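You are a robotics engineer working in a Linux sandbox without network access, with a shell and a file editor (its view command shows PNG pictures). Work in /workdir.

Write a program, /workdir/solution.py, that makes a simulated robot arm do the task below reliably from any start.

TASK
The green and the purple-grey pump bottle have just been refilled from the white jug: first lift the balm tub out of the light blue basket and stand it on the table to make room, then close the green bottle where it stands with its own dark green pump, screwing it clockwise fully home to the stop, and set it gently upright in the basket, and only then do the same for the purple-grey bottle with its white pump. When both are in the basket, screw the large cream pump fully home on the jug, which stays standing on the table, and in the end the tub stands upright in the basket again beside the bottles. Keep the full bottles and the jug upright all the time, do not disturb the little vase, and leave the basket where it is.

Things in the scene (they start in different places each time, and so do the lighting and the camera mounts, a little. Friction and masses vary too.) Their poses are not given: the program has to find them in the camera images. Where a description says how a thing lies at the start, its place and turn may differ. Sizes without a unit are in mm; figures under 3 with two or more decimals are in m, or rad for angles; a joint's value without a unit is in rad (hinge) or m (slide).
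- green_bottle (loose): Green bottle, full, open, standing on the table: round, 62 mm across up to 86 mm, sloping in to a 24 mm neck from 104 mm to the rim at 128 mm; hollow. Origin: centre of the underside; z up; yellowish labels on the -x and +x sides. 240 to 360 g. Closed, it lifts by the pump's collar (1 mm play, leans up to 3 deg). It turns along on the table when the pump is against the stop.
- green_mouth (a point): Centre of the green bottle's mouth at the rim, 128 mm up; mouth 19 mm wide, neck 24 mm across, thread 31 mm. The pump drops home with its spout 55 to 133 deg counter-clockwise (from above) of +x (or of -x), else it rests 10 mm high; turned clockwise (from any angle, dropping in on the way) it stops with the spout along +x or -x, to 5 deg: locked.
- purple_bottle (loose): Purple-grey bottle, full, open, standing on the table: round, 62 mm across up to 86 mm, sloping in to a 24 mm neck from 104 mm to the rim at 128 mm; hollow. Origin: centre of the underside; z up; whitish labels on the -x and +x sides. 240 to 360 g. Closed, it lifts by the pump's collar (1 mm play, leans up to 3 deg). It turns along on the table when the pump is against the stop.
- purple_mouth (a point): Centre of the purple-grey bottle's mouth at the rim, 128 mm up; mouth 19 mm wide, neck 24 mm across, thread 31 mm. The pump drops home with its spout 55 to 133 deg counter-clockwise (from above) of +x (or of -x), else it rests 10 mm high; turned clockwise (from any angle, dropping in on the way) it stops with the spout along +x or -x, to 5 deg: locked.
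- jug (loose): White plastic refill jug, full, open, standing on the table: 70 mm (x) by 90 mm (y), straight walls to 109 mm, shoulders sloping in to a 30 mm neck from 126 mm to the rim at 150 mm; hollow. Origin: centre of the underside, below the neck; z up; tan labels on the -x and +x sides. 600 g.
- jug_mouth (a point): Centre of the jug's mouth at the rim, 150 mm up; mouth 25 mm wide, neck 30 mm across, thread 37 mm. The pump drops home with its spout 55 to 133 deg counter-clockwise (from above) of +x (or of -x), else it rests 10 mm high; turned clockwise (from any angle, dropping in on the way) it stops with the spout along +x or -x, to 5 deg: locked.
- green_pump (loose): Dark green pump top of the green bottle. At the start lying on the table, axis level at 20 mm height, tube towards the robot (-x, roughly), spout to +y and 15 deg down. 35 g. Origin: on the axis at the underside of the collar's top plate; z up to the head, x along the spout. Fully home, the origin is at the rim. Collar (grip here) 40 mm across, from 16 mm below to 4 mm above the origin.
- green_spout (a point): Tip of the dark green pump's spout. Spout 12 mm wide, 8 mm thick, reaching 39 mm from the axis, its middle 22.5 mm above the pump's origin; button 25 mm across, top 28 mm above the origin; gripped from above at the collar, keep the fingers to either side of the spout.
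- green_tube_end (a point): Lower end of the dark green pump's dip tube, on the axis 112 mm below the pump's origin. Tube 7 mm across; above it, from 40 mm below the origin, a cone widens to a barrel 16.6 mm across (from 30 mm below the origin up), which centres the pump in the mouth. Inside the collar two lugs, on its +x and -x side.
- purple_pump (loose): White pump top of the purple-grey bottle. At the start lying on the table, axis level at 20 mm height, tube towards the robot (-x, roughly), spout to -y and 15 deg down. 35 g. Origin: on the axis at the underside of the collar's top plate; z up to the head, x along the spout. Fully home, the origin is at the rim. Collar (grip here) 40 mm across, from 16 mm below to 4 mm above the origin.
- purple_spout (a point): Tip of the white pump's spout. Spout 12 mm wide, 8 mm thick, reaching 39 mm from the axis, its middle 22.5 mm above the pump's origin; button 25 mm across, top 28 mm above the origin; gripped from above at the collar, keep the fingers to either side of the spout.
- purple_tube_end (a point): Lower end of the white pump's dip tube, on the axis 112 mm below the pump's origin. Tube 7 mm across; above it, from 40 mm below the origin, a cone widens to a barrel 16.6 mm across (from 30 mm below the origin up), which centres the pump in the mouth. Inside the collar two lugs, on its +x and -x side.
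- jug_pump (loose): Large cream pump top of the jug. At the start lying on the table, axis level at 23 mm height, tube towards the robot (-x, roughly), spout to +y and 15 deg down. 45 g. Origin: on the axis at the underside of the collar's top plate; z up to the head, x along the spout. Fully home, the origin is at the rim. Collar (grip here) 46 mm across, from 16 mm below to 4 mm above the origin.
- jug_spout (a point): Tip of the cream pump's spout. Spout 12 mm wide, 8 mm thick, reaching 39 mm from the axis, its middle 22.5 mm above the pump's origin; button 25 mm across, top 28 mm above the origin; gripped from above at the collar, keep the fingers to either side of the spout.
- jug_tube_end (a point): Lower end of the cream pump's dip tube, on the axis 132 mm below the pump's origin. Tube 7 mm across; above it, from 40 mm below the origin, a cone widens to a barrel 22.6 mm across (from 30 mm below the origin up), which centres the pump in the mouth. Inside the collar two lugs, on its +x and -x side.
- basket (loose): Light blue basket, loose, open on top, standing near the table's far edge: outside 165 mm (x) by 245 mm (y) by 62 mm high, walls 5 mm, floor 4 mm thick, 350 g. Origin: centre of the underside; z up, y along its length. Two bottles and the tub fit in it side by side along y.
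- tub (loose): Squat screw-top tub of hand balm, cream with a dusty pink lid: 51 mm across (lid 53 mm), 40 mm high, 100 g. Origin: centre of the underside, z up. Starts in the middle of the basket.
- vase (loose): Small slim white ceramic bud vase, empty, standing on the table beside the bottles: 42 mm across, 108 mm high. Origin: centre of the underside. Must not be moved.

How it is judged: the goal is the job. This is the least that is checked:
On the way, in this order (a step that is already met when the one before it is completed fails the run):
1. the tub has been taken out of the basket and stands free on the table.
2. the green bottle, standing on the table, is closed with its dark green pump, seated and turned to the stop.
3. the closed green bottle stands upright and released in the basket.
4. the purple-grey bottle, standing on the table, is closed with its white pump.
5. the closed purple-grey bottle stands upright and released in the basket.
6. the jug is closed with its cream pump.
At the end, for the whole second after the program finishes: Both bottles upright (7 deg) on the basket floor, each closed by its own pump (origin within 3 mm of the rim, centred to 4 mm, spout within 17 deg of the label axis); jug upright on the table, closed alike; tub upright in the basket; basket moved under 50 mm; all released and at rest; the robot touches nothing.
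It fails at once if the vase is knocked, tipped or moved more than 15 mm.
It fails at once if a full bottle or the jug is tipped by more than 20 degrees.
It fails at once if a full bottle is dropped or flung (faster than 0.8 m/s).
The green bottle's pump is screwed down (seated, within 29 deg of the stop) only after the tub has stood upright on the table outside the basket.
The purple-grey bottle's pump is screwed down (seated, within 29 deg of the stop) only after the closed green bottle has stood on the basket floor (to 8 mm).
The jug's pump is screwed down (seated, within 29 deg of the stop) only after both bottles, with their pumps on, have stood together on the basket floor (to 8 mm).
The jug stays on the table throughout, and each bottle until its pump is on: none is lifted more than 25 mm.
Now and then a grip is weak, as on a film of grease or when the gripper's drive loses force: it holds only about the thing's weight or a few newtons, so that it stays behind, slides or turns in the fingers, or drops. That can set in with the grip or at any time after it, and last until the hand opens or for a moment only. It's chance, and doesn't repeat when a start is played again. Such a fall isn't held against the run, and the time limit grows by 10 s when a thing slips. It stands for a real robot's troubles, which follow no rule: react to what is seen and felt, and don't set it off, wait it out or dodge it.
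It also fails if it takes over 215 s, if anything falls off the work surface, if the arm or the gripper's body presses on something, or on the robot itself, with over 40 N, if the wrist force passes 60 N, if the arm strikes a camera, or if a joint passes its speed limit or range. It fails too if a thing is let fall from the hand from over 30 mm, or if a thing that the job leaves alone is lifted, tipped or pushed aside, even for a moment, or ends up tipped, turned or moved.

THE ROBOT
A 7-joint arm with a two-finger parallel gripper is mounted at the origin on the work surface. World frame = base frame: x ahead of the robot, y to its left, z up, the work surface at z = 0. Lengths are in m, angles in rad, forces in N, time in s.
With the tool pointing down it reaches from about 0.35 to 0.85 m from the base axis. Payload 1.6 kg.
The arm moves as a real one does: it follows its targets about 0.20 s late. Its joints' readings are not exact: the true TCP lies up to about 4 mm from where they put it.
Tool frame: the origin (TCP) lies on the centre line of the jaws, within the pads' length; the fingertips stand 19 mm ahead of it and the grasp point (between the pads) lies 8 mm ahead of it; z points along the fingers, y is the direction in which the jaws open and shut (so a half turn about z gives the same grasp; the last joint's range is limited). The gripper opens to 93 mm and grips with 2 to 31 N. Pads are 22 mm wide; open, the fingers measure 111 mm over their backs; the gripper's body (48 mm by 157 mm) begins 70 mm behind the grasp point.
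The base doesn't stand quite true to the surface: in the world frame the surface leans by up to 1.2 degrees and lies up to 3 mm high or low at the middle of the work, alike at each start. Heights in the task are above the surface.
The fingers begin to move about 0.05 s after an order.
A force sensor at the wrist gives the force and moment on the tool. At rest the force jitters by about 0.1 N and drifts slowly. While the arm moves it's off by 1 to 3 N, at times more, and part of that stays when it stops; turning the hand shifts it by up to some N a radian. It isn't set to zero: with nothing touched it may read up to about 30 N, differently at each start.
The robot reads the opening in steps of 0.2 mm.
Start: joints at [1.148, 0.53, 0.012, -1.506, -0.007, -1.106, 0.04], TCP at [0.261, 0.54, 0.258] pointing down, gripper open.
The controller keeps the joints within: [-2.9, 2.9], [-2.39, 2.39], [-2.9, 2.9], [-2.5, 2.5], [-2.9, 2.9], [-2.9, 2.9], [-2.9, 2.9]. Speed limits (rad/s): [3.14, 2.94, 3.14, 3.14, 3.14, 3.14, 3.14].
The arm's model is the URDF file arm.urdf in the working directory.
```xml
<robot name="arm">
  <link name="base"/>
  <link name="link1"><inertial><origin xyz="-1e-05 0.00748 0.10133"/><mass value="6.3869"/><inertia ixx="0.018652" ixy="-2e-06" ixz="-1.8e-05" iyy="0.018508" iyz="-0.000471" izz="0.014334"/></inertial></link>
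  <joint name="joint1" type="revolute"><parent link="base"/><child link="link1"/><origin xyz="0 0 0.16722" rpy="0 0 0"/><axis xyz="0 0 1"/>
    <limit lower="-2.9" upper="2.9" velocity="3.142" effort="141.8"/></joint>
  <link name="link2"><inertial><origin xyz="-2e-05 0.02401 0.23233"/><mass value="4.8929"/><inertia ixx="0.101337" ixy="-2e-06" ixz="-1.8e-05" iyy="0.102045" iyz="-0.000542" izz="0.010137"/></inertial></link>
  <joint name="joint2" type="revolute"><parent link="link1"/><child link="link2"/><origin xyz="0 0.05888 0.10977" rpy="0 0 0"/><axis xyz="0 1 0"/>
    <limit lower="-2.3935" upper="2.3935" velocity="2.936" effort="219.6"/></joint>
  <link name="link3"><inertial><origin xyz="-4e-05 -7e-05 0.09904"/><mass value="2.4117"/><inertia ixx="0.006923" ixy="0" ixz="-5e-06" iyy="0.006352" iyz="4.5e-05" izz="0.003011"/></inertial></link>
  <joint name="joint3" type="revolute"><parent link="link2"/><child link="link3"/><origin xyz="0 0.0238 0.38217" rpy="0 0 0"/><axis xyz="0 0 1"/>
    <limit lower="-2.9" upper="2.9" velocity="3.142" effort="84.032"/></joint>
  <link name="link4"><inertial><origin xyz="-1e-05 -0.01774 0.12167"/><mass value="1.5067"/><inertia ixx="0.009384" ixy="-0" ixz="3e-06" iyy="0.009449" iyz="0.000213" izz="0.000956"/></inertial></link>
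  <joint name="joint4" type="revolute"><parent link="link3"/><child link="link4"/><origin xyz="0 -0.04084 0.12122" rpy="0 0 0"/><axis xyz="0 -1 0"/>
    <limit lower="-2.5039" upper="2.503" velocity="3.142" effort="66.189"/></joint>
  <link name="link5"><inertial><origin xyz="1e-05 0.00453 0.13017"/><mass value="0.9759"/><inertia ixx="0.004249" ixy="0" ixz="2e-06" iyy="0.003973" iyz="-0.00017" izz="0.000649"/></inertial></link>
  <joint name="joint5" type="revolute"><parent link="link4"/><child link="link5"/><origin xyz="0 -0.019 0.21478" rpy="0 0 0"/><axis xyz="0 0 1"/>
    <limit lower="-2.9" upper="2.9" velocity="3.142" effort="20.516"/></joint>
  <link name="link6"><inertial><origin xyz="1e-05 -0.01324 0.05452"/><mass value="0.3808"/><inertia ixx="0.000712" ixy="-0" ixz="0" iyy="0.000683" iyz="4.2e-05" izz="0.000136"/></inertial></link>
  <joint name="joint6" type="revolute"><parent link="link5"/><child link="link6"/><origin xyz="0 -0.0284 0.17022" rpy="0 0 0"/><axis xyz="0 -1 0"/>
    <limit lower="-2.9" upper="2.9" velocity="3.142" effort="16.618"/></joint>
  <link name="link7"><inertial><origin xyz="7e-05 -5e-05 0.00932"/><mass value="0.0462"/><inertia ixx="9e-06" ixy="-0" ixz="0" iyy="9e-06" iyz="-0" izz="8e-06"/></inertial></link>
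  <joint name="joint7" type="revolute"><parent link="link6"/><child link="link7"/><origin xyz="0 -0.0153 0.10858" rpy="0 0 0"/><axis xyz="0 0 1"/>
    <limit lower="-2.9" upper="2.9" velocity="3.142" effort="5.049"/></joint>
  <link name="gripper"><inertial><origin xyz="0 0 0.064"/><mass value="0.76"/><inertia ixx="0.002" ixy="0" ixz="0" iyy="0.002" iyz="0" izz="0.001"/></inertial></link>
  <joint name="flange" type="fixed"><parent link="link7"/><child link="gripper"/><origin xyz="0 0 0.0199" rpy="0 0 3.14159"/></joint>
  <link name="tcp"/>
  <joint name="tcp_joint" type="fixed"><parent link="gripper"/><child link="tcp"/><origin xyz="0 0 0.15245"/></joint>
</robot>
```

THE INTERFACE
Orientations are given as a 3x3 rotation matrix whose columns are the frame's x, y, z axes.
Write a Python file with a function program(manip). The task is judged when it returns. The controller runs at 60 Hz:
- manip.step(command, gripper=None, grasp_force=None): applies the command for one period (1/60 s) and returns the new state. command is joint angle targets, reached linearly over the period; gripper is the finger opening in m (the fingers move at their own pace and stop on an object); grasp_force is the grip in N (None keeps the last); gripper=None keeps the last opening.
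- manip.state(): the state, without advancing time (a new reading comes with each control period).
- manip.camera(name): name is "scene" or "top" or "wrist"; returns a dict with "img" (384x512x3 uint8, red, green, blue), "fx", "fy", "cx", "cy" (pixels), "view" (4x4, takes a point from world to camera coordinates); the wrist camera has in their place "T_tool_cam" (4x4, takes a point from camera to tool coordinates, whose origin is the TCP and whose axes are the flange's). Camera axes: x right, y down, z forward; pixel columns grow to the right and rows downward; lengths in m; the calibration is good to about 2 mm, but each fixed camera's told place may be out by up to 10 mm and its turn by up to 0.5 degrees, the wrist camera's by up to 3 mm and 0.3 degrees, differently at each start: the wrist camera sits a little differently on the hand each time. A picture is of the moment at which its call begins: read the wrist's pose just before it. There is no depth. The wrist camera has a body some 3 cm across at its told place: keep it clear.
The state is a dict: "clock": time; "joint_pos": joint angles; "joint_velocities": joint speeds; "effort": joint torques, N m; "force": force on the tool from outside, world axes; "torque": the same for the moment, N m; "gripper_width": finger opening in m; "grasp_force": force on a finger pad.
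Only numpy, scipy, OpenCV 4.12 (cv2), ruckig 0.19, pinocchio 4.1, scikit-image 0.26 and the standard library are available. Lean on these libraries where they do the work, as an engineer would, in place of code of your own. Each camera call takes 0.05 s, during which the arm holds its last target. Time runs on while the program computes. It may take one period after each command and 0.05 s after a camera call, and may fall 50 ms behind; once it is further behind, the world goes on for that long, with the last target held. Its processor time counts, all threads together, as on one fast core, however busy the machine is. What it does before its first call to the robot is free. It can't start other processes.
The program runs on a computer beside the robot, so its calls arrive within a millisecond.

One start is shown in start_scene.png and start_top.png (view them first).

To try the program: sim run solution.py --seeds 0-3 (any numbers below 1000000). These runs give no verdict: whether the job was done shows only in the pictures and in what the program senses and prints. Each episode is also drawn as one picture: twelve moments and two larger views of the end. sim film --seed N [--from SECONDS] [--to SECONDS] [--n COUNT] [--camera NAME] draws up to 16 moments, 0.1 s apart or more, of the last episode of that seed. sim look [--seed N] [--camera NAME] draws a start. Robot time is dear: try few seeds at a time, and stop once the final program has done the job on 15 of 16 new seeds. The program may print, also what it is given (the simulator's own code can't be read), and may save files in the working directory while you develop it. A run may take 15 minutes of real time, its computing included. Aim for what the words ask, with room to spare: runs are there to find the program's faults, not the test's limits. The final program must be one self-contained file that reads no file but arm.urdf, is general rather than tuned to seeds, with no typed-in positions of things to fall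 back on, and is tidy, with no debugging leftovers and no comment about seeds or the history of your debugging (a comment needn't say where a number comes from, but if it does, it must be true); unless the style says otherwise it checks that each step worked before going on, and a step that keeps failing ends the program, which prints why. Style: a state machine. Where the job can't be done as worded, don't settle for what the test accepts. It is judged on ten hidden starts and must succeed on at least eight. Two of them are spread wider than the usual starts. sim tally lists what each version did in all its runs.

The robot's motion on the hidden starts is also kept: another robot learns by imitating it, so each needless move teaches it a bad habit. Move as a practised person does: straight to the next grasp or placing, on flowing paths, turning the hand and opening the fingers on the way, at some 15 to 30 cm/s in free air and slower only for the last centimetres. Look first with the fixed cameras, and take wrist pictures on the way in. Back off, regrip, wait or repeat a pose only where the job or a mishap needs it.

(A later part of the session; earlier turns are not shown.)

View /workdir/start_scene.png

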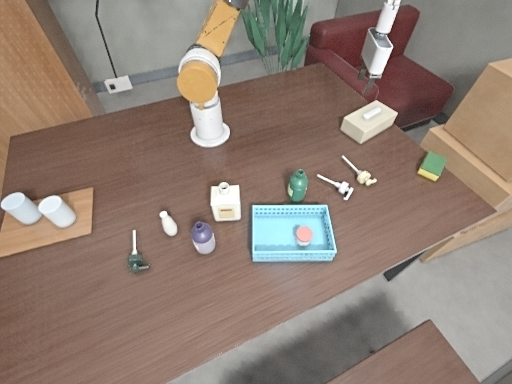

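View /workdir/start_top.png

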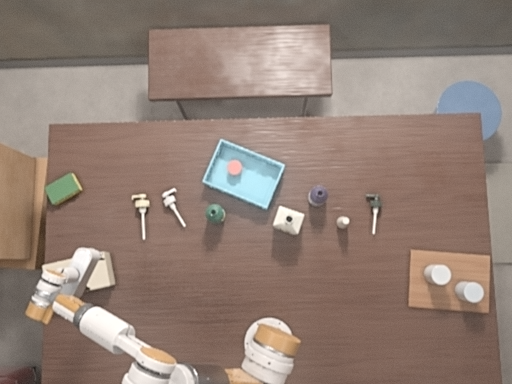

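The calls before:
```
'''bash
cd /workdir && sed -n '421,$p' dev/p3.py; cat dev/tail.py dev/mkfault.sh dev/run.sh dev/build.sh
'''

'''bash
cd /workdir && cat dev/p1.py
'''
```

```text
        self.arm.slide([(Z * 0.15, 0.22)])
        print(f"Done after {self.arm.state['clock']:.1f} s.")

    # ---- states after a mishap

    def recover(self):
        """See what the hand still holds, and take up the job from there."""
        arm, world = self.arm, self.world
        self.leave = [(Z * 0.04, 0.12)]
        if not self.load:
            return self.find
        if self.load == self.pump and self.seat is not None and self.subject != self.vessel:
            self.release(COLLAR[self.load] + 22 * MM)
            return self.find
        arm.wait(0.15)
        arm.grip_width = width = arm.state['gripper_width']
        if width > 4 * MM and arm.state['grasp_force'] > 1.5:
            pic = arm.picture()
            same_place = abs(width - GRIP[self.load][0]) < 4 * MM
            slides = (0, 7, 14, 21) if same_place else (7, 14, 21, 28, 35)
            pivots = (0, -10, 10) if self.subject == self.vessel else (0, -12, 12, -25, 25, -40, 40, -60, 60)
            if (same_place and world.observe(pic, self.load, 0.58)
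                    or self.refit_load(pic, self.slipped_poses(slides, pivots), 0.52)):
                return self.go_on_with_load()
            return self.lay_down
        self.release(GRIP[self.load][0] + 30 * MM)
        return self.find

    def lay_down(self):
        """Put down a load that is felt between the fingers but cannot be made out."""
        arm, world = self.arm, self.world
        here = arm.tool()[:3, 3]
        if here[2] > 0.06 and np.linalg.norm((here - self.taken_from[:3, 3])[:2]) > 0.03:
            spot = self.parking_spot(here)
            arm.slide([(Z * max(0.3 - here[2], 0), 0.2), (np.r_[spot[:2], max(0.3, here[2])] - here, 0.2)])
            here = arm.tool()[:3, 3]
        try:
            arm.slide([(-Z * max(here[2] - world.ground(here) - 0.03, 0), 0.035)], arm.pressing(2.5))
        except Contact:
            pass
        self.release(arm.state['gripper_width'] + 25 * MM)
        return self.find

    def go_on_with_load(self):
        arm, world = self.arm, self.world
        self.hang_partner()
        if self.load == self.pump and self.vessel not in self.locked:
            T = self.pose_of(self.pump)
            tip = apply(T, -Z * TUBE[self.pump]) - self.mouth()
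            if T[2, 2] > 0.8 and np.hypot(*tip[:2]) < 0.04 and tip[2] < 0.02:
                self.leave = [(T[:3, 2] * (0.03 - tip[2]), 0.12)]
            return self.insert_pump
        base = self.pose_of(self.subject)[:3, 3]
        if np.linalg.norm((base - self.taken_from[:3, 3])[:2]) < 0.02 and self.taken_from[2, 2] > 0.9:
            # Still over its old place: stand it there again for a fresh grip.
            height = base[2] - world.ground(base) - FLOOR * self.in_basket(base)
            try:
                arm.slide([(-Z * max(height - 4 * MM, 0), 0.06), (-Z * max(height + 1 * MM, 0), 0.008)], arm.pressing(2.2))
            except Contact:
                pass
            self.release(GRIP[self.load][0] + 20 * MM)
            return self.find
        if arm.tool()[2, 2] > -0.9 or self.pose_of(self.subject)[2, 2] < 0.9:
            return self.stand_up
        return self.stand_tub if self.subject == 'tub' else self.stow_bottle

    def find(self):
        """Find the subject again: near where it was with the wrist camera, else with the fixed ones."""
        arm, world, name = self.arm, self.world, self.subject
        tool = arm.tool()
        if tool[2, 3] < (0.06 if name == 'tub' or self.seat is None else RIM[self.vessel] + 0.045):
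            back = -tool[:3, 2] * 0.045
            arm.slide([(back, 0.15), (back + Z * 0.015, 0.15)])
        self.leave = []
        last = world.T[name][:3, 3] if name in world.T else tool[:3, 3]
        if name in world.T and self.find_nearby(name):
            return self.take_up(name)
        if name in COLLAR:
            self.seat = None
        elif name == self.vessel:
            world.T.pop(self.pump, None)
        for side in (1, -1):
            self.step_aside(last, side)
            if self.find_anywhere(name):
                break
        else:
            raise GiveUp(f'the {name} was lost and is not to be seen')
        if name == self.vessel or self.seat is not None and name in COLLAR:
            self.look_into_mouth()
        return self.take_up(name)

    def find_spout(self, pic, seats, yaws=YAWS):
        """Find which way the pump in the vessel's mouth points, and how high it sits."""
        world, T = self.world, self.world.T[self.vessel]
        candidates = [T @ pose(Z * (RIM[self.vessel] + seat), rot(Z, yaw)) for seat in seats for yaw in yaws]
        if not world.best_of(pic, self.pump, candidates, 2 * MM, T[:3, :3] * (DEG, DEG, 6 * DEG), 0.54):
            return False
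        if pic.name == 'wrist':
            world.aim_spout(pic, self.pump)
        self.seat = HIGH if (world.T[self.pump][:3, 3] - self.mouth()) @ T[:3, 2] > HIGH / 2 and any(seats) else 0
        return True

    def look_into_mouth(self):
        """Go above a vessel that has its pump on, and find the spout."""
        arm, world, T = self.arm, self.world, self.world.T[self.vessel]
        world.put(self.pump, T @ pose(Z * RIM[self.vessel]), 3 * MM, 5 * DEG)
        if T[2, 2] > 0.5:
            options = [(pose(self.mouth() + Z * 0.085, rot(Z, yaw) @ DOWN), arm.opening, 0, yaw) for yaw in YAWS]
            arm.follow(arm.plan(*arm.choose(options, (0,), 10 * MM)[:2], [], []))
        pic = arm.picture('wrist' if T[2, 2] > 0.5 else 'top')
        world.observe(pic, self.vessel)
        if not self.find_spout(pic, (0,) if self.vessel in self.locked else (0, HIGH)):
            raise Mishap('the spout cannot be made out')

    def find_nearby(self, name):
        """Try the likely places: where it was let go, straight below that, and where it was taken."""
        world, T, pic = self.world, self.world.T[name], self.arm.picture()
        if name in COLLAR and np.linalg.norm((T[:3, 3] - self.mouth())[:2]) < 0.03 and T[2, 2] > 0.8:
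            world.loosen(self.vessel, (2 * MM, 2 * MM, 0))
            world.observe(pic, self.vessel)
            yaw = heading(world.T[self.vessel][:3, :3].T @ T[:3, 0])
            seats = (0, HIGH) if self.seat != 0 else (0,)
            return self.find_spout(pic, seats, yaw + np.arange(-60, 61, 10) * DEG)
        seen = self.pump if name == self.vessel else name
        poses = [world.T[seen]] + ([] if self.taken_from is None else [self.taken_from])
        if name in COLLAR:
            self.seat = None
            poses = [pose((*S[:2, 3], world.ground(S[:3, 3]) + COLLAR[name] / 2), lying(heading(S[:3, 2]), spin))
                     for S in poses for spin in (-105 * DEG, 105 * DEG) if abs(S[2, 2]) < 0.8]
            return world.best_of(pic, name, poses, (8 * MM, 8 * MM, 1 * MM), 5 * DEG, 0.54)
        height = RIM.get(name, 0)
        poses = [pose((*S[:2, 3], world.ground(S[:3, 3]) + FLOOR * self.in_basket(S[:3, 3]) + height),
                      world.level_frame(heading(S[:3, 0]))) for S in poses]
        world.put(name, shifted(poses[-1], -Z * height), 0.01, 0)
        turn_sd = (0.3 * DEG, 0.3 * DEG, 0 if seen in ROUND else 8 * DEG)
        if not world.best_of(pic, seen, poses, (8 * MM, 8 * MM, 1 * MM), turn_sd, 0.55):
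            return False
        T = shifted(world.T[seen], -world.up() * height)
        world.rest(name, T, 2 * MM, 0, FLOOR * self.in_basket(T[:3, 3]))
        return True

    def step_aside(self, point, side):
        """Swing the arm out of the top camera's view of a point."""
        arm = self.arm
        bearing = heading(point)
        bearing += side * (np.sign(bearing) if abs(bearing) < 25 * DEG else -np.sign(bearing)) * 45 * DEG
        bearing = np.clip(bearing, -75 * DEG, 75 * DEG)
        T = pose((0.47 * np.cos(bearing), 0.47 * np.sin(bearing), 0.27), rot(Z, bearing) @ DOWN)
        q, opening, _ = arm.choose([(T, arm.opening, 0, None)], (0,), 10 * MM)
        self.world.T.pop(self.subject, None)
        arm.follow(arm.plan(q, opening, [(Z * max(0.2 - arm.tool()[2, 3], 0), 0.2)], []))

    def find_anywhere(self, name):
        world = self.world
        pics = [self.arm.picture(camera) for camera in ('top', 'scene')]
        if name in COLLAR:
            # From the side, a pump in the mouth hides the vessel's neck.
            world.put(name, pose(self.mouth()), 3 * MM, 5 * DEG)
            if self.find_spout(pics[1], (0, HIGH), YAWS[::2]):
                return True
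        elif world.locate(pics, name, [(upright(name), 0)], WORK_AREA, 5, 0.55) and world.quality(pics[1], name) > 0.45:
            T = world.T[name]
            world.rest(name, pose(T[:3, 3], world.level_frame()), 3 * MM, 0, FLOOR * self.in_basket(T[:3, 3]))
            return True
        spins = (-105 * DEG, 105 * DEG, 0) if name in COLLAR else (0,)
        guesses = [([lying(yaw, spin) for yaw in YAWS for spin in spins], GRIP[name][0] / 2)]
        return world.locate(pics, name, guesses, WORK_AREA, 15, 0.55)

    def take_up(self, name):
        """The state that goes on from where the subject has been found."""
        T = self.world.T[name]
        if name in COLLAR:
            return self.pick_pump if self.seat is None else self.grip_collar
        if T[2, 2] < 0.5:
            return self.pick_fallen
        placed = np.linalg.norm((T[:3, 3] - self.slot(name))[:2]) < 7 * MM
        if name != 'tub':
            if not placed:
                return self.grip_collar
            self.to_close.pop(0)
            return self.pick_pump
        if not self.to_close:
            return self.finish if self.in_basket(T[:3, 3]) else self.grip_tub
        parked = not self.in_basket(T[:3, 3]) and self.room(T[None, :3, 3], ('tub',))[0] > 0.06
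        return self.pick_pump if parked else self.grip_tub

    def pick_fallen(self):
        self.grip_lying(self.subject, 28)
        return self.stand_up

    def stand_up(self):
        """Stand a fallen or tilted thing on the table, to be gripped from above again."""
        name = self.subject
        spot = self.parking_spot(self.world.T['basket'][:3, 3])
        self.set_down(name, lambda: spot + Z * self.world.ground(spot), 0.05)
        return self.find


def program(manip):
    Job(manip).run()


# ---- development recorder
import pickle, time, traceback, sys
_program = program
def program(manip):
    np.set_printoptions(precision=1, suppress=True, linewidth=170)
    f = f'r{int(time.time()*1000)%100000000}_{os.getpid()}'; print('REC', f, flush=True)
    out = open(f'/workdir/dev/d/{f}.pkl', 'wb'); notes = []; n_pics = [0]; dirty = [False]
    def rec(*x): pickle.dump(x, out); out.flush()
    def after():
        if dirty[0]: rec('after', J.world.snapshot()); dirty[0] = False
    class M:
        def state(s): return manip.state()
        def step(s, q, g=None, f=None):
            after(); q, g, f = FAULT(J, notes, manip.state(), q, g, f); st = manip.step(q, g, f); rec('steps', (np.array(q), g, st)); return st
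        def camera(s, n):
            after(); st = manip.state(); c = manip.camera(n); pickle.dump(c, open(f'/workdir/dev/d/img/{f}_{n_pics[0]}', 'wb')); rec('pics', [n, st, f'/workdir/dev/d/img/{f}_{n_pics[0]}', J.world.snapshot(), None]); n_pics[0] += 1; dirty[0] = True; return c
    J = Job(M())
    ob = World.observe
    def observe(w, pic, name, *a, **k):
        r = ob(w, pic, name, *a, **k); rec('fits', (n_pics[0] - 1, pic.name, name, r)); return r
    World.observe = observe
    for n in 'survey grip_tub stand_tub pick_pump insert_pump grip_collar screw stow_bottle recover finish find drop_pump_home pick_fallen stand_up lay_down'.split():
        def mk(n, f):
            def g():
                notes.append((J.arm.state['clock'], n, J.to_close[:1], {k: int(v.argmax() * 2) for k, v in J.world.label_votes.items()})); rec('notes', notes[-1]); return f()
            g.__name__ = n
            return g
        setattr(J, n, mk(n, getattr(J, n)))
    try:
        J.run()
    except Exception:
        traceback.print_exc(file=sys.stdout)
    after(); World.observe = ob
    if any(n == 'recover' for t, n, *_ in notes): print(' '.join(f'{n}@{t:.1f}' for t, n, *_ in notes))
    POST(J)
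def FAULT(J, notes, st, q, g, f): return q, g, f
def POST(J): pass
cat > /workdir/dev/fault.py <<P
PLAN=$1
_done={}
def FAULT(J, notes, st, q, g, f):
    for k,(name,nth,delay,dur,mode) in enumerate(PLAN):
        ts=[t for t,n,v,_ in notes if n==name and (v==[nth] or (nth is None and not v))]
        if ts and ts[0]+delay<=st['clock']<ts[0]+delay+dur:
            if k not in _done: _done[k]=st['gripper_width']; print('FAULT',name,nth,round(st['clock'],1),J.arm.tool()[:3,3]*1000)
            if mode=='open' and J.load: return q,_done[k]+.003,f
            if mode=='weak': return q,g,2.0
    return q,g,f
P
cd /workdir; sh dev/build.sh; sim run dev/rec.py --seeds $1 > dev/last.log; grep -v REC dev/last.log
python3 - <<'P'
import re,os
for blk in re.split(r'\n(?=seed \d+:)',open('/workdir/dev/last.log').read()):
    m=re.match(r'seed (\d+):',blk); f=re.search(r'REC (\S+)',blk)
    if m and f: os.rename(f'/workdir/dev/d/{f[1]}.pkl',f'/workdir/dev/d/run{m[1]}.pkl')
P
cd /workdir; cat dev/p1.py dev/p2.py dev/p3.py > solution.py; cat solution.py dev/tail.py $EXTRA > dev/rec.py; cp solution.py dev/sol.py
```

```text
"""Close two pump bottles and a jug, and pack the bottles and a tub into a basket.

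World     A Kalman filter over the poses of all things, the camera mounts, the
          table plane and the joint offsets, fed by fitting outlines to pictures.
Arm       Plans collision-checked, rounded paths and follows them, taking wrist
          pictures on the way and bending the path to the corrected goal.
Job       The state machine. A lying pump is taken with a slanted hand, stood into
          its mouth, then taken from above and turned until the stop is felt.
"""
import os
from collections import Counter, deque
from itertools import product

import cv2
import numpy as np
import pinocchio as pin
from scipy import fft, ndimage
from scipy.spatial import ConvexHull
from scipy.spatial.distance import cdist

cv2.setNumThreads(1)

MM = 1e-3
DEG = np.pi / 180
DT = 1 / 60
X, Y, Z = np.eye(3)


# ---------------------------------------------------------------- geometry

def pose(p=(0, 0, 0), R=None):
    T = np.eye(4)
    T[:3, 3] = p
    if R is not None:
        T[:3, :3] = R
    return T


def rot(axis, angle):
    return pin.exp3(axis * angle)


def inverse(T):
    return pose(-T[:3, 3] @ T[:3, :3], T[:3, :3].T)


def apply(T, points):
    return points @ T[:3, :3].T + T[:3, 3]


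def nudged(T, twist):
    """T shifted by twist[:3] and turned about its own origin by twist[3:]."""
    return pose(T[:3, 3] + twist[:3], pin.exp3(twist[3:6]) @ T[:3, :3])


def shifted(T, offset):
    return pose(T[:3, 3] + offset, T[:3, :3])


def heading(v):
    return np.arctan2(v[1], v[0])


def wrap(angle, period=2 * np.pi):
    return (angle + period / 2) % period - period / 2


def lever(arm):
    """Takes a twist to the same twist about a point `arm` further on."""
    A = np.eye(6)
    A[:3, 3:] = -pin.skew(arm)
    return A


def lathe(profile, sides=24):
    """Corner points of a round solid from (radius, height) pairs in mm."""
    a = np.arange(sides) * 2 * np.pi / sides
    return np.vstack([np.c_[r * np.cos(a), r * np.sin(a), np.full(sides, z)] for r, z in profile]) * MM


def box(xs, ys, zs):
    return np.array([(x, y, z) for x in xs for y in ys for z in zs]) * MM


# ------------------------------------------------------------------ shapes

class Piece:
    """A convex part of a thing. A crease is an edge that shows by shading only."""

    def __init__(self, points, colour=None, crease=False):
        self.points, self.colour, self.crease = points, colour, crease
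        self.planes = np.unique(ConvexHull(points).equations.round(6), axis=0)


class Shape:
    """Convex pieces, with a distance field and surface points for collision tests."""
    CELL, REACH = 2 * MM, 36 * MM

    def __init__(self, pieces):
        self.pieces = pieces
        points = np.vstack([p.points for p in pieces])
        self.centre = (points.min(0) + points.max(0)) / 2
        self.radius = np.linalg.norm(points - self.centre, axis=1).max()
        self.corner = points.min(0) - self.REACH
        size = np.ceil((points.max(0) + self.REACH - self.corner) / self.CELL).astype(int) + 1
        grid = np.moveaxis(np.indices(size), 0, -1) * self.CELL + self.corner
        solid = np.zeros(size, bool)
        for p in pieces:
            near = ((grid > p.points.min(0) - MM) & (grid < p.points.max(0) + MM)).all(-1)
            solid[near] |= (grid[near] @ p.planes[:, :3].T + p.planes[:, 3]).max(1) < 0.7 * MM
        self.field = (ndimage.distance_transform_edt(~solid) - ndimage.distance_transform_edt(solid)) * self.CELL
        skin = grid[solid & ~ndimage.binary_erosion(solid)]
        skin = skin[np.argsort(-np.linalg.norm(skin - self.centre, axis=1))]
        self.skin = skin[np.unique(np.floor(skin / (12 * MM)), axis=0, return_index=True)[1]]

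    def distance(self, points):
        cells = (points - self.corner) / self.CELL
        return ndimage.map_coordinates(self.field, cells.T, order=1, cval=self.REACH)


def disc(radius, z, sides=24):
    return Piece(lathe([(radius, z - 0.05), (radius, z + 0.05)], sides), 'white', crease=True)


def pump_shape(colour, collar, barrel, length):
    return Shape([
        Piece(lathe([(3.4, -length), (3.4, -39)], 12), 'white'),
        Piece(lathe([(3.5, -40), (barrel, -30), (barrel, -15)], 12), 'white'),
        Piece(lathe([(collar + 0.2, -16), (collar + 0.2, 2.5), (collar, 4)]), colour),
        Piece(lathe([(7, 3), (7, 18)], 12)),
        Piece(lathe([(12.3, 17.5), (12.3, 26.6), (11.5, 27.4)], 12), colour),
        Piece(np.vstack([box((10, 38.5), (-5.5, 5.5), (19.9, 24.9)),
                         box((10, 37.7), (-4.1, 4.1), (18.5, 26.3))]), colour),
        Piece(box((33, 39), (-3.5, 3.5), (14.5, 21))),
        disc(collar - 0.1, 4),
        disc(11.7, 27.4, 12)])


def bottle_shape(colour):
    return Shape([
        Piece(lathe([(29, 0), (30.8, 3), (30.8, 86), (28.5, 92), (21.6, 98), (13, 104)], 32), colour),
        Piece(lathe([(12, 104), (12, 128)], 12), colour),
        disc(9.3, 128, 12)])


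def jug_shape():
    walls = [box((-a, a), (-b, b), zs) for a, b, zs in
             ((34.4, 41.5, (3, 109.5)), (31.4, 44.5, (3, 109.5)), (32, 39, (0,)), (29, 42, (0,)))]
    return Shape([Piece(np.vstack(walls + [lathe([(16, 126)], 8)]), 'white'),
                  Piece(lathe([(14.9, 125), (14.9, 150)], 12), 'white'),
                  disc(12.2, 150, 12)])


def basket_shape():
    walls = [box((s * 77.5, s * 82.5), (-122.5, 122.5), (0, 62)) for s in (-1, 1)]
    walls += [box((-82.5, 82.5), (s * 117.5, s * 122.5), (0, 62)) for s in (-1, 1)]
    return Shape([Piece(w, 'blue') for w in walls + [box((-80, 80), (-120, 120), (0, 4))]])


PAD_SHIFT = np.array([-0.6, -0.2, -1.9]) * MM


def finger_shape(side):
    """One finger; the origin lies on its pad's face, level with the TCP."""
    def slab(*layers):
        return np.vstack([box((-w, w), (side * a, side * b), (z,)) for w, a, b, z in layers])
    return Shape([Piece(slab((8.7, 0.3, 3, 18), (11, 0.3, 3, -24)) + PAD_SHIFT, 'pad'),
                  Piece(slab((8.5, 3.2, 7, 19), (11, 3.2, 9, -20), (13, 3.2, 11, -52))),
                  Piece(slab((13, 1, 30, -51), (13, 1, 30, -75)))])


def make_shapes():
    return {
        'basket': basket_shape(),
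        'tub': Shape([Piece(lathe([(24, 0), (25.2, 3), (25.2, 29)]), 'white'),
                      Piece(lathe([(26.2, 28.5), (26.2, 40)]), 'pink')]),
        'green': bottle_shape('green'),
        'purple': bottle_shape('purple'),
        'jug': jug_shape(),
        'jug_pump': pump_shape('cream', 23, 11.3, 132),
        'purple_pump': pump_shape('white', 20, 8.3, 112),
        'green_pump': pump_shape('dark', 20, 8.3, 112),
        'vase': Shape([Piece(lathe([(15, 0), (20, 14), (21, 32), (18, 60), (9.5, 96)]), 'white'),
                       Piece(lathe([(9.5, 95), (10.5, 108)]), 'white')]),
        'left': finger_shape(-1),
        'right': finger_shape(1),
        'palm': Shape([Piece(box((-24, 24), (-78.5, 78.5), (-150, -75)))]),
    }


HAND = ('left', 'right', 'palm')
ROUND = ('tub', 'green', 'purple', 'vase')
RIM = {'green': 128 * MM, 'purple': 128 * MM, 'jug': 150 * MM}
COLLAR = {'green_pump': 40 * MM, 'purple_pump': 40 * MM, 'jug_pump': 46 * MM}
TUBE = {'green_pump': 112 * MM, 'purple_pump': 112 * MM, 'jug_pump': 132 * MM}
FLOOR = 4 * MM
BASKET_INSIDE = np.array([(-77, -117, 0), (77, -117, 0), (77, 117, 0), (-77, 117, 0)]) * MM
SWEEP = np.array([(np.cos(a), np.sin(a)) for a in np.linspace(-58, 58, 12) * DEG])
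WORK_AREA = np.vstack([0.28 * SWEEP, 0.9 * SWEEP[::-1]])


def upright(name):
    return [rot(Z, yaw) for yaw in np.arange(0, 1 if name in ROUND else 180, 10) * DEG]


def lying(yaw, spin):
    """Rotation of a pump lying with its head towards `yaw`; spin 0 puts the spout up."""
    return rot(Z, yaw) @ rot(X, spin) @ np.column_stack([Z, -Y, X])


# ---------------------------------------------------------------- pictures

# Mean and spread of log(red/green) and log(blue/green), and whether the colour is
# lighter (1) or darker (-1) than a brightly lit table.
COLOURS = {
    'white': (0.03, -0.04, 0.09, 0.08, 1),
    'cream': (0.04, -0.14, 0.08, 0.07, 1),
    'pink': (0.30, -0.04, 0.15, 0.06, 1),
    'blue': (-0.28, 0.07, 0.16, 0.10, 0),
    'green': (-0.29, -0.13, 0.18, 0.12, 0),
    'purple': (0.05, 0.17, 0.10, 0.14, 0),
    'dark': (-0.08, -0.06, 0.11, 0.10, -1),
    'pad': (0.0, -0.11, 0.11, 0.12, 0),
}
LABEL_CONTRAST = {'green': 0.35, 'purple': 0.11}
LABEL_AXES = np.arange(0, 180, 2) * DEG
LOG = np.log(np.arange(256, dtype=np.float32) + 12)
MIX = np.float32([[1 / 3, 1 / 3, 1 / 3], [1, -1, 0], [0, -1, 1]])


class Picture:
    def __init__(self, name, shot, q):
        self.name, self.q = name, q
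        self.focal = np.array([shot['fx'], shot['fy']])
        self.middle = np.array([shot['cx'], shot['cy']])
        self.size = np.array(shot['img'].shape[1::-1])
        self.colour = cv2.transform(cv2.LUT(shot['img'], LOG), MIX)
        self.level = float(np.median(self.colour[::8, ::8, 0]))

    def project(self, camera, points):
        p = (points - camera[:3, 3]) @ camera[:3, :3]
        return p[:, :2] / np.maximum(p[:, 2:], 1e-3) * self.focal + self.middle

    def rays(self, camera, pixels):
        """World directions through pixels, each one unit deep."""
        return np.c_[(pixels - self.middle) / self.focal, np.ones(len(pixels))] @ camera[:3, :3].T

    def depth(self, camera, points):
        return (points - camera[:3, 3]) @ camera[:3, 2]

    def motion(self, camera, points, origin):
        """Pixel motion (N x 2 x 6) of world points for a twist about `origin`."""
        p = (points - camera[:3, 3]) @ camera[:3, :3]
        J = camera[:3, :2].T - (p[:, :2] / p[:, 2:])[:, :, None] * camera[:3, 2]
        J = J * (self.focal / p[:, 2:])[:, :, None]
        return np.concatenate([J, np.cross((points - origin)[:, None], J)], 2)

    def sample(self, pixels):
        return cv2.remap(self.colour, pixels.astype(np.float32), None, cv2.INTER_LINEAR,
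                         borderMode=cv2.BORDER_REPLICATE)

    def contains(self, pixels, border=3):
        return ((pixels > border) & (pixels < self.size - 1 - border)).all(-1)

    def likeness(self, colours, name):
        red, blue, red_sd, blue_sd, light = COLOURS[name]
        like = np.exp(-0.5 * (((colours[..., 1] - red) / red_sd) ** 2 + ((colours[..., 2] - blue) / blue_sd) ** 2))
        if light:
            threshold = self.level + (0.15 if light > 0 else 0.45)
            like *= 0.6 + 0.4 * np.tanh(light * (colours[..., 0] - threshold) / 0.2)
        return like


# ------------------------------------------------------------------- world

class Kinematics:
    def __init__(self):
        path = os.path.join(os.path.dirname(os.path.abspath(__file__)), 'arm.urdf')
        self.model = pin.buildModelFromUrdf(path if os.path.exists(path) else 'arm.urdf')
        self.data = self.model.createData()
        self.frame = self.model.getFrameId('tcp')

    def tool(self, q):
        pin.forwardKinematics(self.model, self.data, q)
        return pin.updateFramePlacement(self.model, self.data, self.frame).homogeneous

    def skeleton(self, q):
        pin.forwardKinematics(self.model, self.data, q)
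        return np.array([joint.translation for joint in self.data.oMi])

    def jacobian(self, q):
        return pin.computeFrameJacobian(self.model, self.data, q, self.frame, pin.LOCAL_WORLD_ALIGNED)


class World:
    """Poses are kept in the world frame, or in the tool frame for names in `on_tool`."""
    CAMERAS = ('top', 'scene', 'wrist')

    def __init__(self):
        self.kin = Kinematics()
        self.shapes = make_shapes()
        self.random = np.random.default_rng(0)
        names = self.CAMERAS + tuple(self.shapes)
        self.joints, self.table = slice(0, 7), slice(7, 10)
        self.slot = {n: slice(10 + 6 * i, 16 + 6 * i) for i, n in enumerate(names)}
        self.P = np.zeros((10 + 6 * len(names),) * 2)
        self.P[:10, :10] = np.diag(np.r_[np.full(7, 0.0025), 0.7 * DEG, 0.7 * DEG, 2 * MM] ** 2)
        self.joint_offset = np.zeros(7)
        self.plane = np.zeros(3)
        self.T, self.on_tool = {}, set()
        self.label_votes = {name: np.zeros(len(LABEL_AXES)) for name in LABEL_CONTRAST}
        for name in HAND:
            self.put(name, pose(), 0, 0, on_tool=True)

    # ---- the filter

    def put(self, name, T, shift_sd, turn_sd, on_tool=False):
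        """Start a pose afresh. Each spread is a number, three numbers or a 3 x 3 square root."""
        self.T[name] = T
        (self.on_tool.add if on_tool else self.on_tool.discard)(name)
        s = self.slot[name]
        self.P[s, :] = self.P[:, s] = 0
        self.loosen(name, shift_sd, turn_sd)

    def loosen(self, name, shift_sd, turn_sd=0):
        for i, sd in ((0, shift_sd), (3, turn_sd)):
            root = sd if np.ndim(sd) == 2 else np.eye(3) * sd
            i += self.slot[name].start
            self.P[i:i + 3, i:i + 3] += root @ root.T

    def snapshot(self):
        return dict(self.T), set(self.on_tool), self.P.copy(), self.joint_offset.copy(), self.plane.copy()

    def restore(self, saved):
        self.T, self.on_tool, self.P, self.joint_offset, self.plane = (part.copy() for part in saved)

    def correct(self, dx):
        self.joint_offset += dx[self.joints]
        self.plane += dx[self.table]
        for name in self.T:
            self.T[name] = nudged(self.T[name], dx[self.slot[name]])

    def update(self, H, error, sd):
        gain = np.linalg.solve(H @ self.P @ H.T + np.diag(np.square(sd)), H @ self.P).T
        self.P -= gain @ H @ self.P
        self.P = (self.P + self.P.T) / 2
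        self.correct(gain @ error)

    @staticmethod
    def plane_terms(p):
        return np.array([p[0] - 0.55, p[1], 1])

    def ground(self, p):
        return self.plane_terms(p) @ self.plane

    def up(self):
        n = np.r_[-self.plane[:2], 1]
        return n / np.linalg.norm(n)

    def level_frame(self, yaw=0):
        return pin.exp3(np.cross(Z, self.up())) @ rot(Z, yaw)

    def rest(self, name, T, shift_sd, yaw_sd, height=0, give=1):
        """Start a pose afresh, tied to the table (loosely, with more `give`): standing or lying."""
        axis, lies = T[:3, 2], abs(T[2, 2]) < 0.5
        if lies:
            spin_sd = 0 if name in ROUND else min(4 * give, 25) * DEG
            turn_sd = np.column_stack([axis * spin_sd, np.cross(Z, axis) * 0.15, Z * yaw_sd])
        else:
            turn_sd = (0.1, 0.1, 0 if name in ROUND else yaw_sd)
        self.put(name, T, (shift_sd, shift_sd, 0.02), turn_sd)
        i, t = self.slot[name].start, self.table.start
        H = np.zeros((2 if lies else 3, len(self.P)))
        H[0, i + 2], H[0, self.table] = 1, -self.plane_terms(T[:3, 3])
        error = [self.ground(T[:3, 3]) + height - T[2, 3]]
        if lies:
            H[1, i + 3:i + 6], H[1, t:t + 2] = np.cross(axis, Z), -axis[:2]
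            error.append(-axis @ self.up())
        else:
            H[1, i + 4], H[2, i + 3], H[1, t], H[2, t + 1] = 1, -1, 1, 1
< truncated lines 381-492 >
...pace(max(spread / 4, 0.8), 0.7, 4):
            soft = np.stack([cv2.GaussianBlur(m, (0, 0), blur) for m in maps])
            draws = mean + self.random.standard_normal((250, 6)) @ np.linalg.cholesky(cov).T
            moved = (draws @ J.reshape(-1, 6).T).reshape(len(draws), -1, 2) + (pixels - low + 0.5)
            score = -0.004 * (draws ** 2).sum(1)
            for sign in (1, -1):
                at = np.clip((moved - sign * (0.5 + blur) * normals).astype(int), 0, high - low - 1)
                score += sign * soft[layer, at[..., 1], at[..., 0]].mean(1)
            best = draws[np.argsort(-score)[:15]]
            mean, cov = best.mean(0), np.cov(best.T) + 0.15 * cov
        return root @ mean

    @staticmethod
    def find_edges(pic, pixels, normals, colours, creases, reach):
        """Offset, strength and clarity of the best edge along each normal.

        An edge is clear if it runs the way the outline does, which wood grain seldom will,
        and strong if it also has contrast and the right colour on its inner side.
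        """
        steps = np.arange(-reach - 2, reach + 2.1, 0.5)
        spots = pixels[:, None] + steps[:, None] * normals[:, None]
        aside = normals[:, None, ::-1] * (1, -1)
        lines = np.array([pic.sample(spots + s * aside) for s in (-1, 0, 1)])
        like = np.empty(spots.shape[:2])
        for name in np.unique(colours):
            like[colours == name] = pic.likeness(lines[1, colours == name], name)
        lines[..., 0] = np.exp(lines[..., 0] - pic.level) * 0.8
        lines *= np.float32([1, 2, 2])
        line, along = lines.mean(0), lines[2] - lines[0]
        contrast = np.linalg.norm(line[:, 6:-2] - line[:, 2:-6], axis=2)
        along = np.linalg.norm(along[:, 3:-5] + along[:, 5:-3], axis=2) / 2
        clarity = contrast ** 2 / (contrast ** 2 + 4 * along ** 2 + 0.03 ** 2)
        fits = np.where(creases[:, None], 0.6, (0.25 + 0.75 * like[:, :-8]) * (1 - 0.6 * like[:, 8:]))
        peak = np.zeros(contrast.shape, bool)
        peak[:, 1:-1] = (contrast[:, 1:-1] >= contrast[:, :-2]) & (contrast[:, 1:-1] > contrast[:, 2:])
        strength = contrast / (contrast + 0.12) * fits * clarity * peak
        steps = steps[4:-4]
        k = (strength * np.exp(-0.7 * (steps / reach) ** 2))[:, 1:-1].argmax(1) + 1
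        rows = np.arange(len(k))
        a, b, c = (contrast[rows, k + i] for i in (-1, 0, 1))
        offset = steps[k] + np.clip(0.25 * (c - a) / (2 * b - a - c + 1e-9), -0.25, 0.25)
        return offset, strength[rows, k], (clarity * peak)[rows, k]

    def fit(self, pic, name):
        """Fit a thing's outline. Returns the share of it that lies on clear edges, and the filter step."""
        tool = self.tool(pic.q)
        camera = self.where(pic.name, tool)
        poses = {n: self.where(n, tool) for n in self.things()}
        T = poses[name]
        centre = apply(T, self.shapes[name].centre[None])
        distance = pic.depth(camera, centre)[0]
        radius = pic.focal[0] * self.shapes[name].radius / max(distance, 0.01)
        if distance < 0.05 or not pic.contains(pic.project(camera, centre), -0.6 * radius)[0]:
            return None
        edge = self.outline(pic, camera, name, poses)
        if edge is None:
            return None
        G = self.sensitivity(name, pic.name, pic.q)
        moving = (name in self.on_tool) != (pic.name in self.on_tool)
        noise = (0.5 * MM, 0.1 * DEG) if moving else (0.2 * MM, 0.05 * DEG)
        S = G @ self.P @ G.T + np.diag(np.repeat(noise, 3) ** 2)
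        # Distance judged from size is only as good as the shape's size.
        sight = 0.01 * (centre[0] - camera[:3, 3])
        S[:3, :3] += np.outer(sight, sight)
        twist = self.coarse_fit(pic, camera, T, edge, S)
        if twist.any():
            edge = self.outline(pic, camera, name, {**poses, name: nudged(T, twist)})
            if edge is None:
                return None
        points, normals, colours, creases = edge
        # The seventh unknown is the width by which blur swells the outline.
        prior = np.zeros((7, 7))
        prior[:6, :6], prior[6, 6] = np.linalg.inv(S), 1 / 0.3 ** 2
        x = np.r_[twist, 0]
        for reach in (5, 3, 2, 2) if pic.name == 'wrist' else (3, 2, 1.5):
            now = nudged(T, x)
            placed = apply(now, points)
            pixels = pic.project(camera, placed)
            offset, strength, clarity = self.find_edges(pic, pixels, normals, colours, creases, reach)
            J = np.c_[np.einsum('ni,nij->nj', normals, pic.motion(camera, placed, now[:3, 3])), ~creases]
            target = offset + J[:, :6] @ x[:6]
            for scale in (0.5 * reach, 0.35 * reach, 0.3 * reach):
                error = target - J @ x
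                weight = np.minimum(strength / 0.3, 1) / (1 + (error / scale) ** 2) ** 2 * min(2, 100 / len(J))
                H = J.T @ (J * weight[:, None]) + prior
                x = np.linalg.solve(H, J.T @ (weight * target))
        good = np.abs(target - J @ x) < 1.2
        gain = self.P @ G.T @ prior[:6, :6]
        surprise = x[:6] @ prior[:6, :6] @ x[:6]
        quality = np.mean(good * clarity) if surprise < 30 and good.sum() >= 10 else 0.0
        return quality, gain @ x[:6], gain @ (S - np.linalg.inv(H)[:6, :6]) @ gain.T

    def quality(self, pic, name):
        result = self.fit(pic, name)
        return result[0] if result else 0.0

    def observe(self, pic, name, need=0.45):
        """Refine with one thing in one picture. Returns the fit's quality: 0 if poor, None if out of view."""
        result = self.fit(pic, name)
        if result is None:
            return None
        if result[0] < need:
            return 0.0
        self.correct(result[1])
        self.P -= result[2]
        return result[0]

    def best_of(self, pic, name, candidates, shift_sd, turn_sd, need):
        """Restart a pose from the candidate that fits best, if well enough. Returns the quality or 0."""
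        before, best = self.snapshot(), (need, None)
        for T in candidates:
            self.put(name, T, shift_sd, turn_sd, name in before[1])
            quality = self.observe(pic, name, need) or 0
            if quality > best[0]:
                best = (quality, self.snapshot())
            self.restore(before)
        if best[1] is None:
            return 0
        self.restore(best[1])
        return best[0]

    def aim_spout(self, pic, name):
        """Turn a pump a little about its axis, to where the edges of its spout are clearest."""
        camera, T = self.where(pic.name, self.tool(pic.q)), self.T[name]
        xs = np.linspace(14, 36, 10)
        points = np.vstack([box(xs, (-5.3, 5.3), (25,)), box((38,), (-3, 0, 3), (25,))])
        ahead = points + np.vstack([np.tile(X, (20, 1)), np.tile(Y, (3, 1))]) * MM
        poses = [T @ pose(R=rot(Z, yaw)) for yaw in np.arange(-36, 37, 2) * DEG]
        pixels, further = (pic.project(camera, np.vstack([apply(S, p) for S in poses])) for p in (points, ahead))
        normals = (further - pixels)[:, ::-1] * (1, -1)
        normals /= np.linalg.norm(normals, axis=1, keepdims=True)
        count = len(pixels)
        offset, strength, _ = self.find_edges(pic, pixels, normals, np.full(count, 'white'), np.ones(count, bool), 2)
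        scores = (np.minimum(strength, 0.25) * (np.abs(offset) < 1.6)).reshape(len(poses), -1).mean(1)
        if scores.max() > 0.17:
            self.T[name] = poses[scores.argmax()]

    def read_label(self, pic, name):
        """Vote for a bottle's label axis: a label is lighter than the wall above and below it."""
        tool = self.tool(pic.q)
        camera = self.where(pic.name, tool)
        T, eye = self.T[name], camera[:3, 3]
        angles = heading(eye - T[:3, 3]) + np.arange(-70, 71, 3) * DEG
        out = np.c_[np.cos(angles), np.sin(angles), 0 * angles]
        heights = np.array([9, 30, 36, 42, 48, 65]) * MM
        points = (T[:3, 3] + 31 * MM * out + heights[:, None, None] * T[:3, 2]).reshape(-1, 3)
        pixels, depth = pic.project(camera, points), pic.depth(camera, points)
        hit = self.cast(eye, pic.rays(camera, pixels), {n: self.where(n, tool) for n in self.things()})[0]
        seen = (pic.contains(pixels) & (hit > depth - 5 * MM)).reshape(len(heights), -1)
        light = pic.sample(pixels.reshape(len(heights), -1, 2))[..., 0]
        wall = np.where(seen[0], np.maximum(light[0], light[-1]), light[-1])
        evidence = np.clip((light[1:-1].mean(0) - wall) / LABEL_CONTRAST[name], 0, 1) - 0.4
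        sight = eye - points.reshape(len(heights), -1, 3)[2]
        distance = np.linalg.norm(sight, axis=1)
        pixels_per_mm = pic.focal[0] * MM / distance * (sight * out).sum(1) / distance
        weight = seen[1:].all(0) * np.clip(pixels_per_mm - 0.06, 0, 0.5)
        on_label = np.clip((35 * DEG - np.abs(wrap(angles - LABEL_AXES[:, None], np.pi))) / (4 * DEG), -1, 1)
        self.label_votes[name] += on_label @ (weight * evidence)

    def label_axis(self, name):
        if name in self.label_votes:
            return LABEL_AXES[self.label_votes[name].argmax()]
        return heading(self.T[name][:3, 0])

    def search(self, pic, name, rotations, height, area):
        """The best colour matches inside a polygon, as (score, pose). The arm and known things are masked."""
        tool = self.tool(pic.q)
        camera = self.where(pic.name, tool)
        shape = self.shapes[name]
        free = np.ones(pic.size[::-1], np.float32)
        for other in self.things():
            if other != name and other != 'basket':
                for piece in self.shapes[other].pieces:
                    self.paint(free, pic.project(camera, apply(self.where(other, tool), piece.points)), 0)
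        joints = self.kin.skeleton(pic.q)
        for link in zip(joints, joints[1:]):
            self.paint(free, pic.project(camera, np.vstack([p + lathe([(60, 0)], 8) for p in link])), 0)
        border = pic.project(camera, np.c_[area, np.full(len(area), height)])
        allowed = np.zeros(free.shape, np.uint8)
        cv2.fillPoly(allowed, [border.astype(np.int32)], 1)
        x, y, w, h = cv2.boundingRect(cv2.dilate(allowed, np.ones((41, 41))))
        window = np.s_[y:y + h, x:x + w]
        pieces = [p for p in shape.pieces if p.colour and not p.crease]
        colours = sorted({p.colour for p in pieces})
        maps = {c: (pic.likeness(pic.colour[window], c) * free[window]).astype(np.float32) for c in colours}
        anchor = np.array([0.55, 0, height])
        middle = pic.project(camera, anchor[None])
        half = int(pic.focal[0] * (shape.radius + 0.04) / pic.depth(camera, anchor[None])[0])
        size = [fft.next_fast_len(n + 2 * half, True) for n in (h, w)]
        spectra = {c: fft.rfft2(m, size) for c, m in maps.items()}
        scores = []
        for R in rotations:
            T = pose(anchor - R @ shape.centre, R)
            layers = {c: np.zeros((2 * half + 1,) * 2, np.float32) for c in colours}
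            for piece in pieces:
                pixels = middle - pic.project(camera, apply(T, piece.points)) + half
                for c in colours:
                    self.paint(layers[c], pixels, float(c == piece.colour))
            whole = sum(layers.values())
            ring = cv2.dilate(whole, np.ones((5, 5))) - whole
            terms = [spectra[c] * fft.rfft2(layer / layer.sum() - 0.8 * ring / ring.sum(), size)
                     for c, layer in layers.items() if layer.sum() > 0.1 * whole.sum()]
            scores.append(fft.irfft2(sum(terms) / len(terms), size)[half:half + h, half:half + w])
        scores = np.array(scores)
        best = scores.max(0) * allowed[window]
        matches = []
        for _ in range(6):
            row, col = np.unravel_index(best.argmax(), best.shape)
            R = rotations[scores[:, row, col].argmax()]
            ray = pic.rays(camera, np.array([[x + col, y + row]]))[0]
            spot = camera[:3, 3] + ray * (height - camera[2, 3]) / ray[2]
            matches.append((float(best[row, col]), pose(spot - R @ shape.centre, R)))
            cv2.circle(best, (int(col), int(row)), 10, 0, -1)
        return [m for m in matches if m[0] > max(0.12, 0.65 * matches[0][0])]

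    @staticmethod
    def paint(image, pixels, value):
        ring = cv2.convexHull(np.clip(pixels * 16, -3e4, 3e4).astype(np.int32))
        cv2.fillConvexPoly(image, ring, value, shift=4)

    def locate(self, pics, name, guesses, area, give=1, need=0.4):
        """Find a thing in the first picture, check it in all, and start its pose afresh.

        Each guess is (rotations, height of the origin above the table).
        """
        first, found = pics[0], []
        self.T.pop(name, None)
        for rotations, height in guesses:
            middle = height + (rotations[0] @ self.shapes[name].centre)[2]
            found += [(score, T, height) for score, T in self.search(first, name, rotations, middle, area)]
        before, best = self.snapshot(), (0, None)
        for score, T, height in sorted(found, key=lambda f: -f[0])[:6]:
            self.rest(name, T, 0.03, 5 * DEG, height, give)
            # The match fixes the thing against this camera to a few millimetres.
            self.update(self.sensitivity(name, first.name, first.q)[:2], np.zeros(2), np.full(2, 5 * MM))
            qualities = [self.observe(pic, name, 0.35) for pic in pics]
            quality = np.mean([need if q is None else q for q in qualities])
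            if quality > need and score + 2 * quality > best[0]:
                best = (score + 2 * quality, self.snapshot())
            self.restore(before)
            if quality > 0.75 and score > 0.55:
                break
        if best[1]:
            self.restore(best[1])
        return best[1] is not None

    def survey(self, shots, q):
        """Find everything in the first pictures. Returns the name of a missing thing, if any."""
        for name in ('top', 'scene'):
            self.put(name, inverse(np.array(shots[name]['view'])), 6 * MM, 0.3 * DEG)
        self.put('wrist', np.array(shots['wrist']['T_tool_cam']), 1.7 * MM, 0.17 * DEG, on_tool=True)
        top, scene, wrist = (Picture(n, shots[n], q) for n in self.CAMERAS)
        for name in self.shapes:
            if name in HAND:
                continue
            guess, area = (upright(name), 0), WORK_AREA
            if name in COLLAR:
                spin = (105 if name == 'purple_pump' else -105) * DEG
                guess = [lying(yaw, spin) for yaw in np.arange(-75, 76, 10) * DEG], COLLAR[name] / 2
            elif name == 'tub':
                guess, area = (upright(name), FLOOR), apply(self.T['basket'], BASKET_INSIDE)[:, :2]
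            if not any(self.locate(pics, name, [guess], area) for pics in ((top, scene), (scene, top))):
                return name
        for name in self.label_votes:
            self.read_label(scene, name)
        for name in ('right', 'left'):
            self.observe(wrist, name, 0.35)
        return None
```

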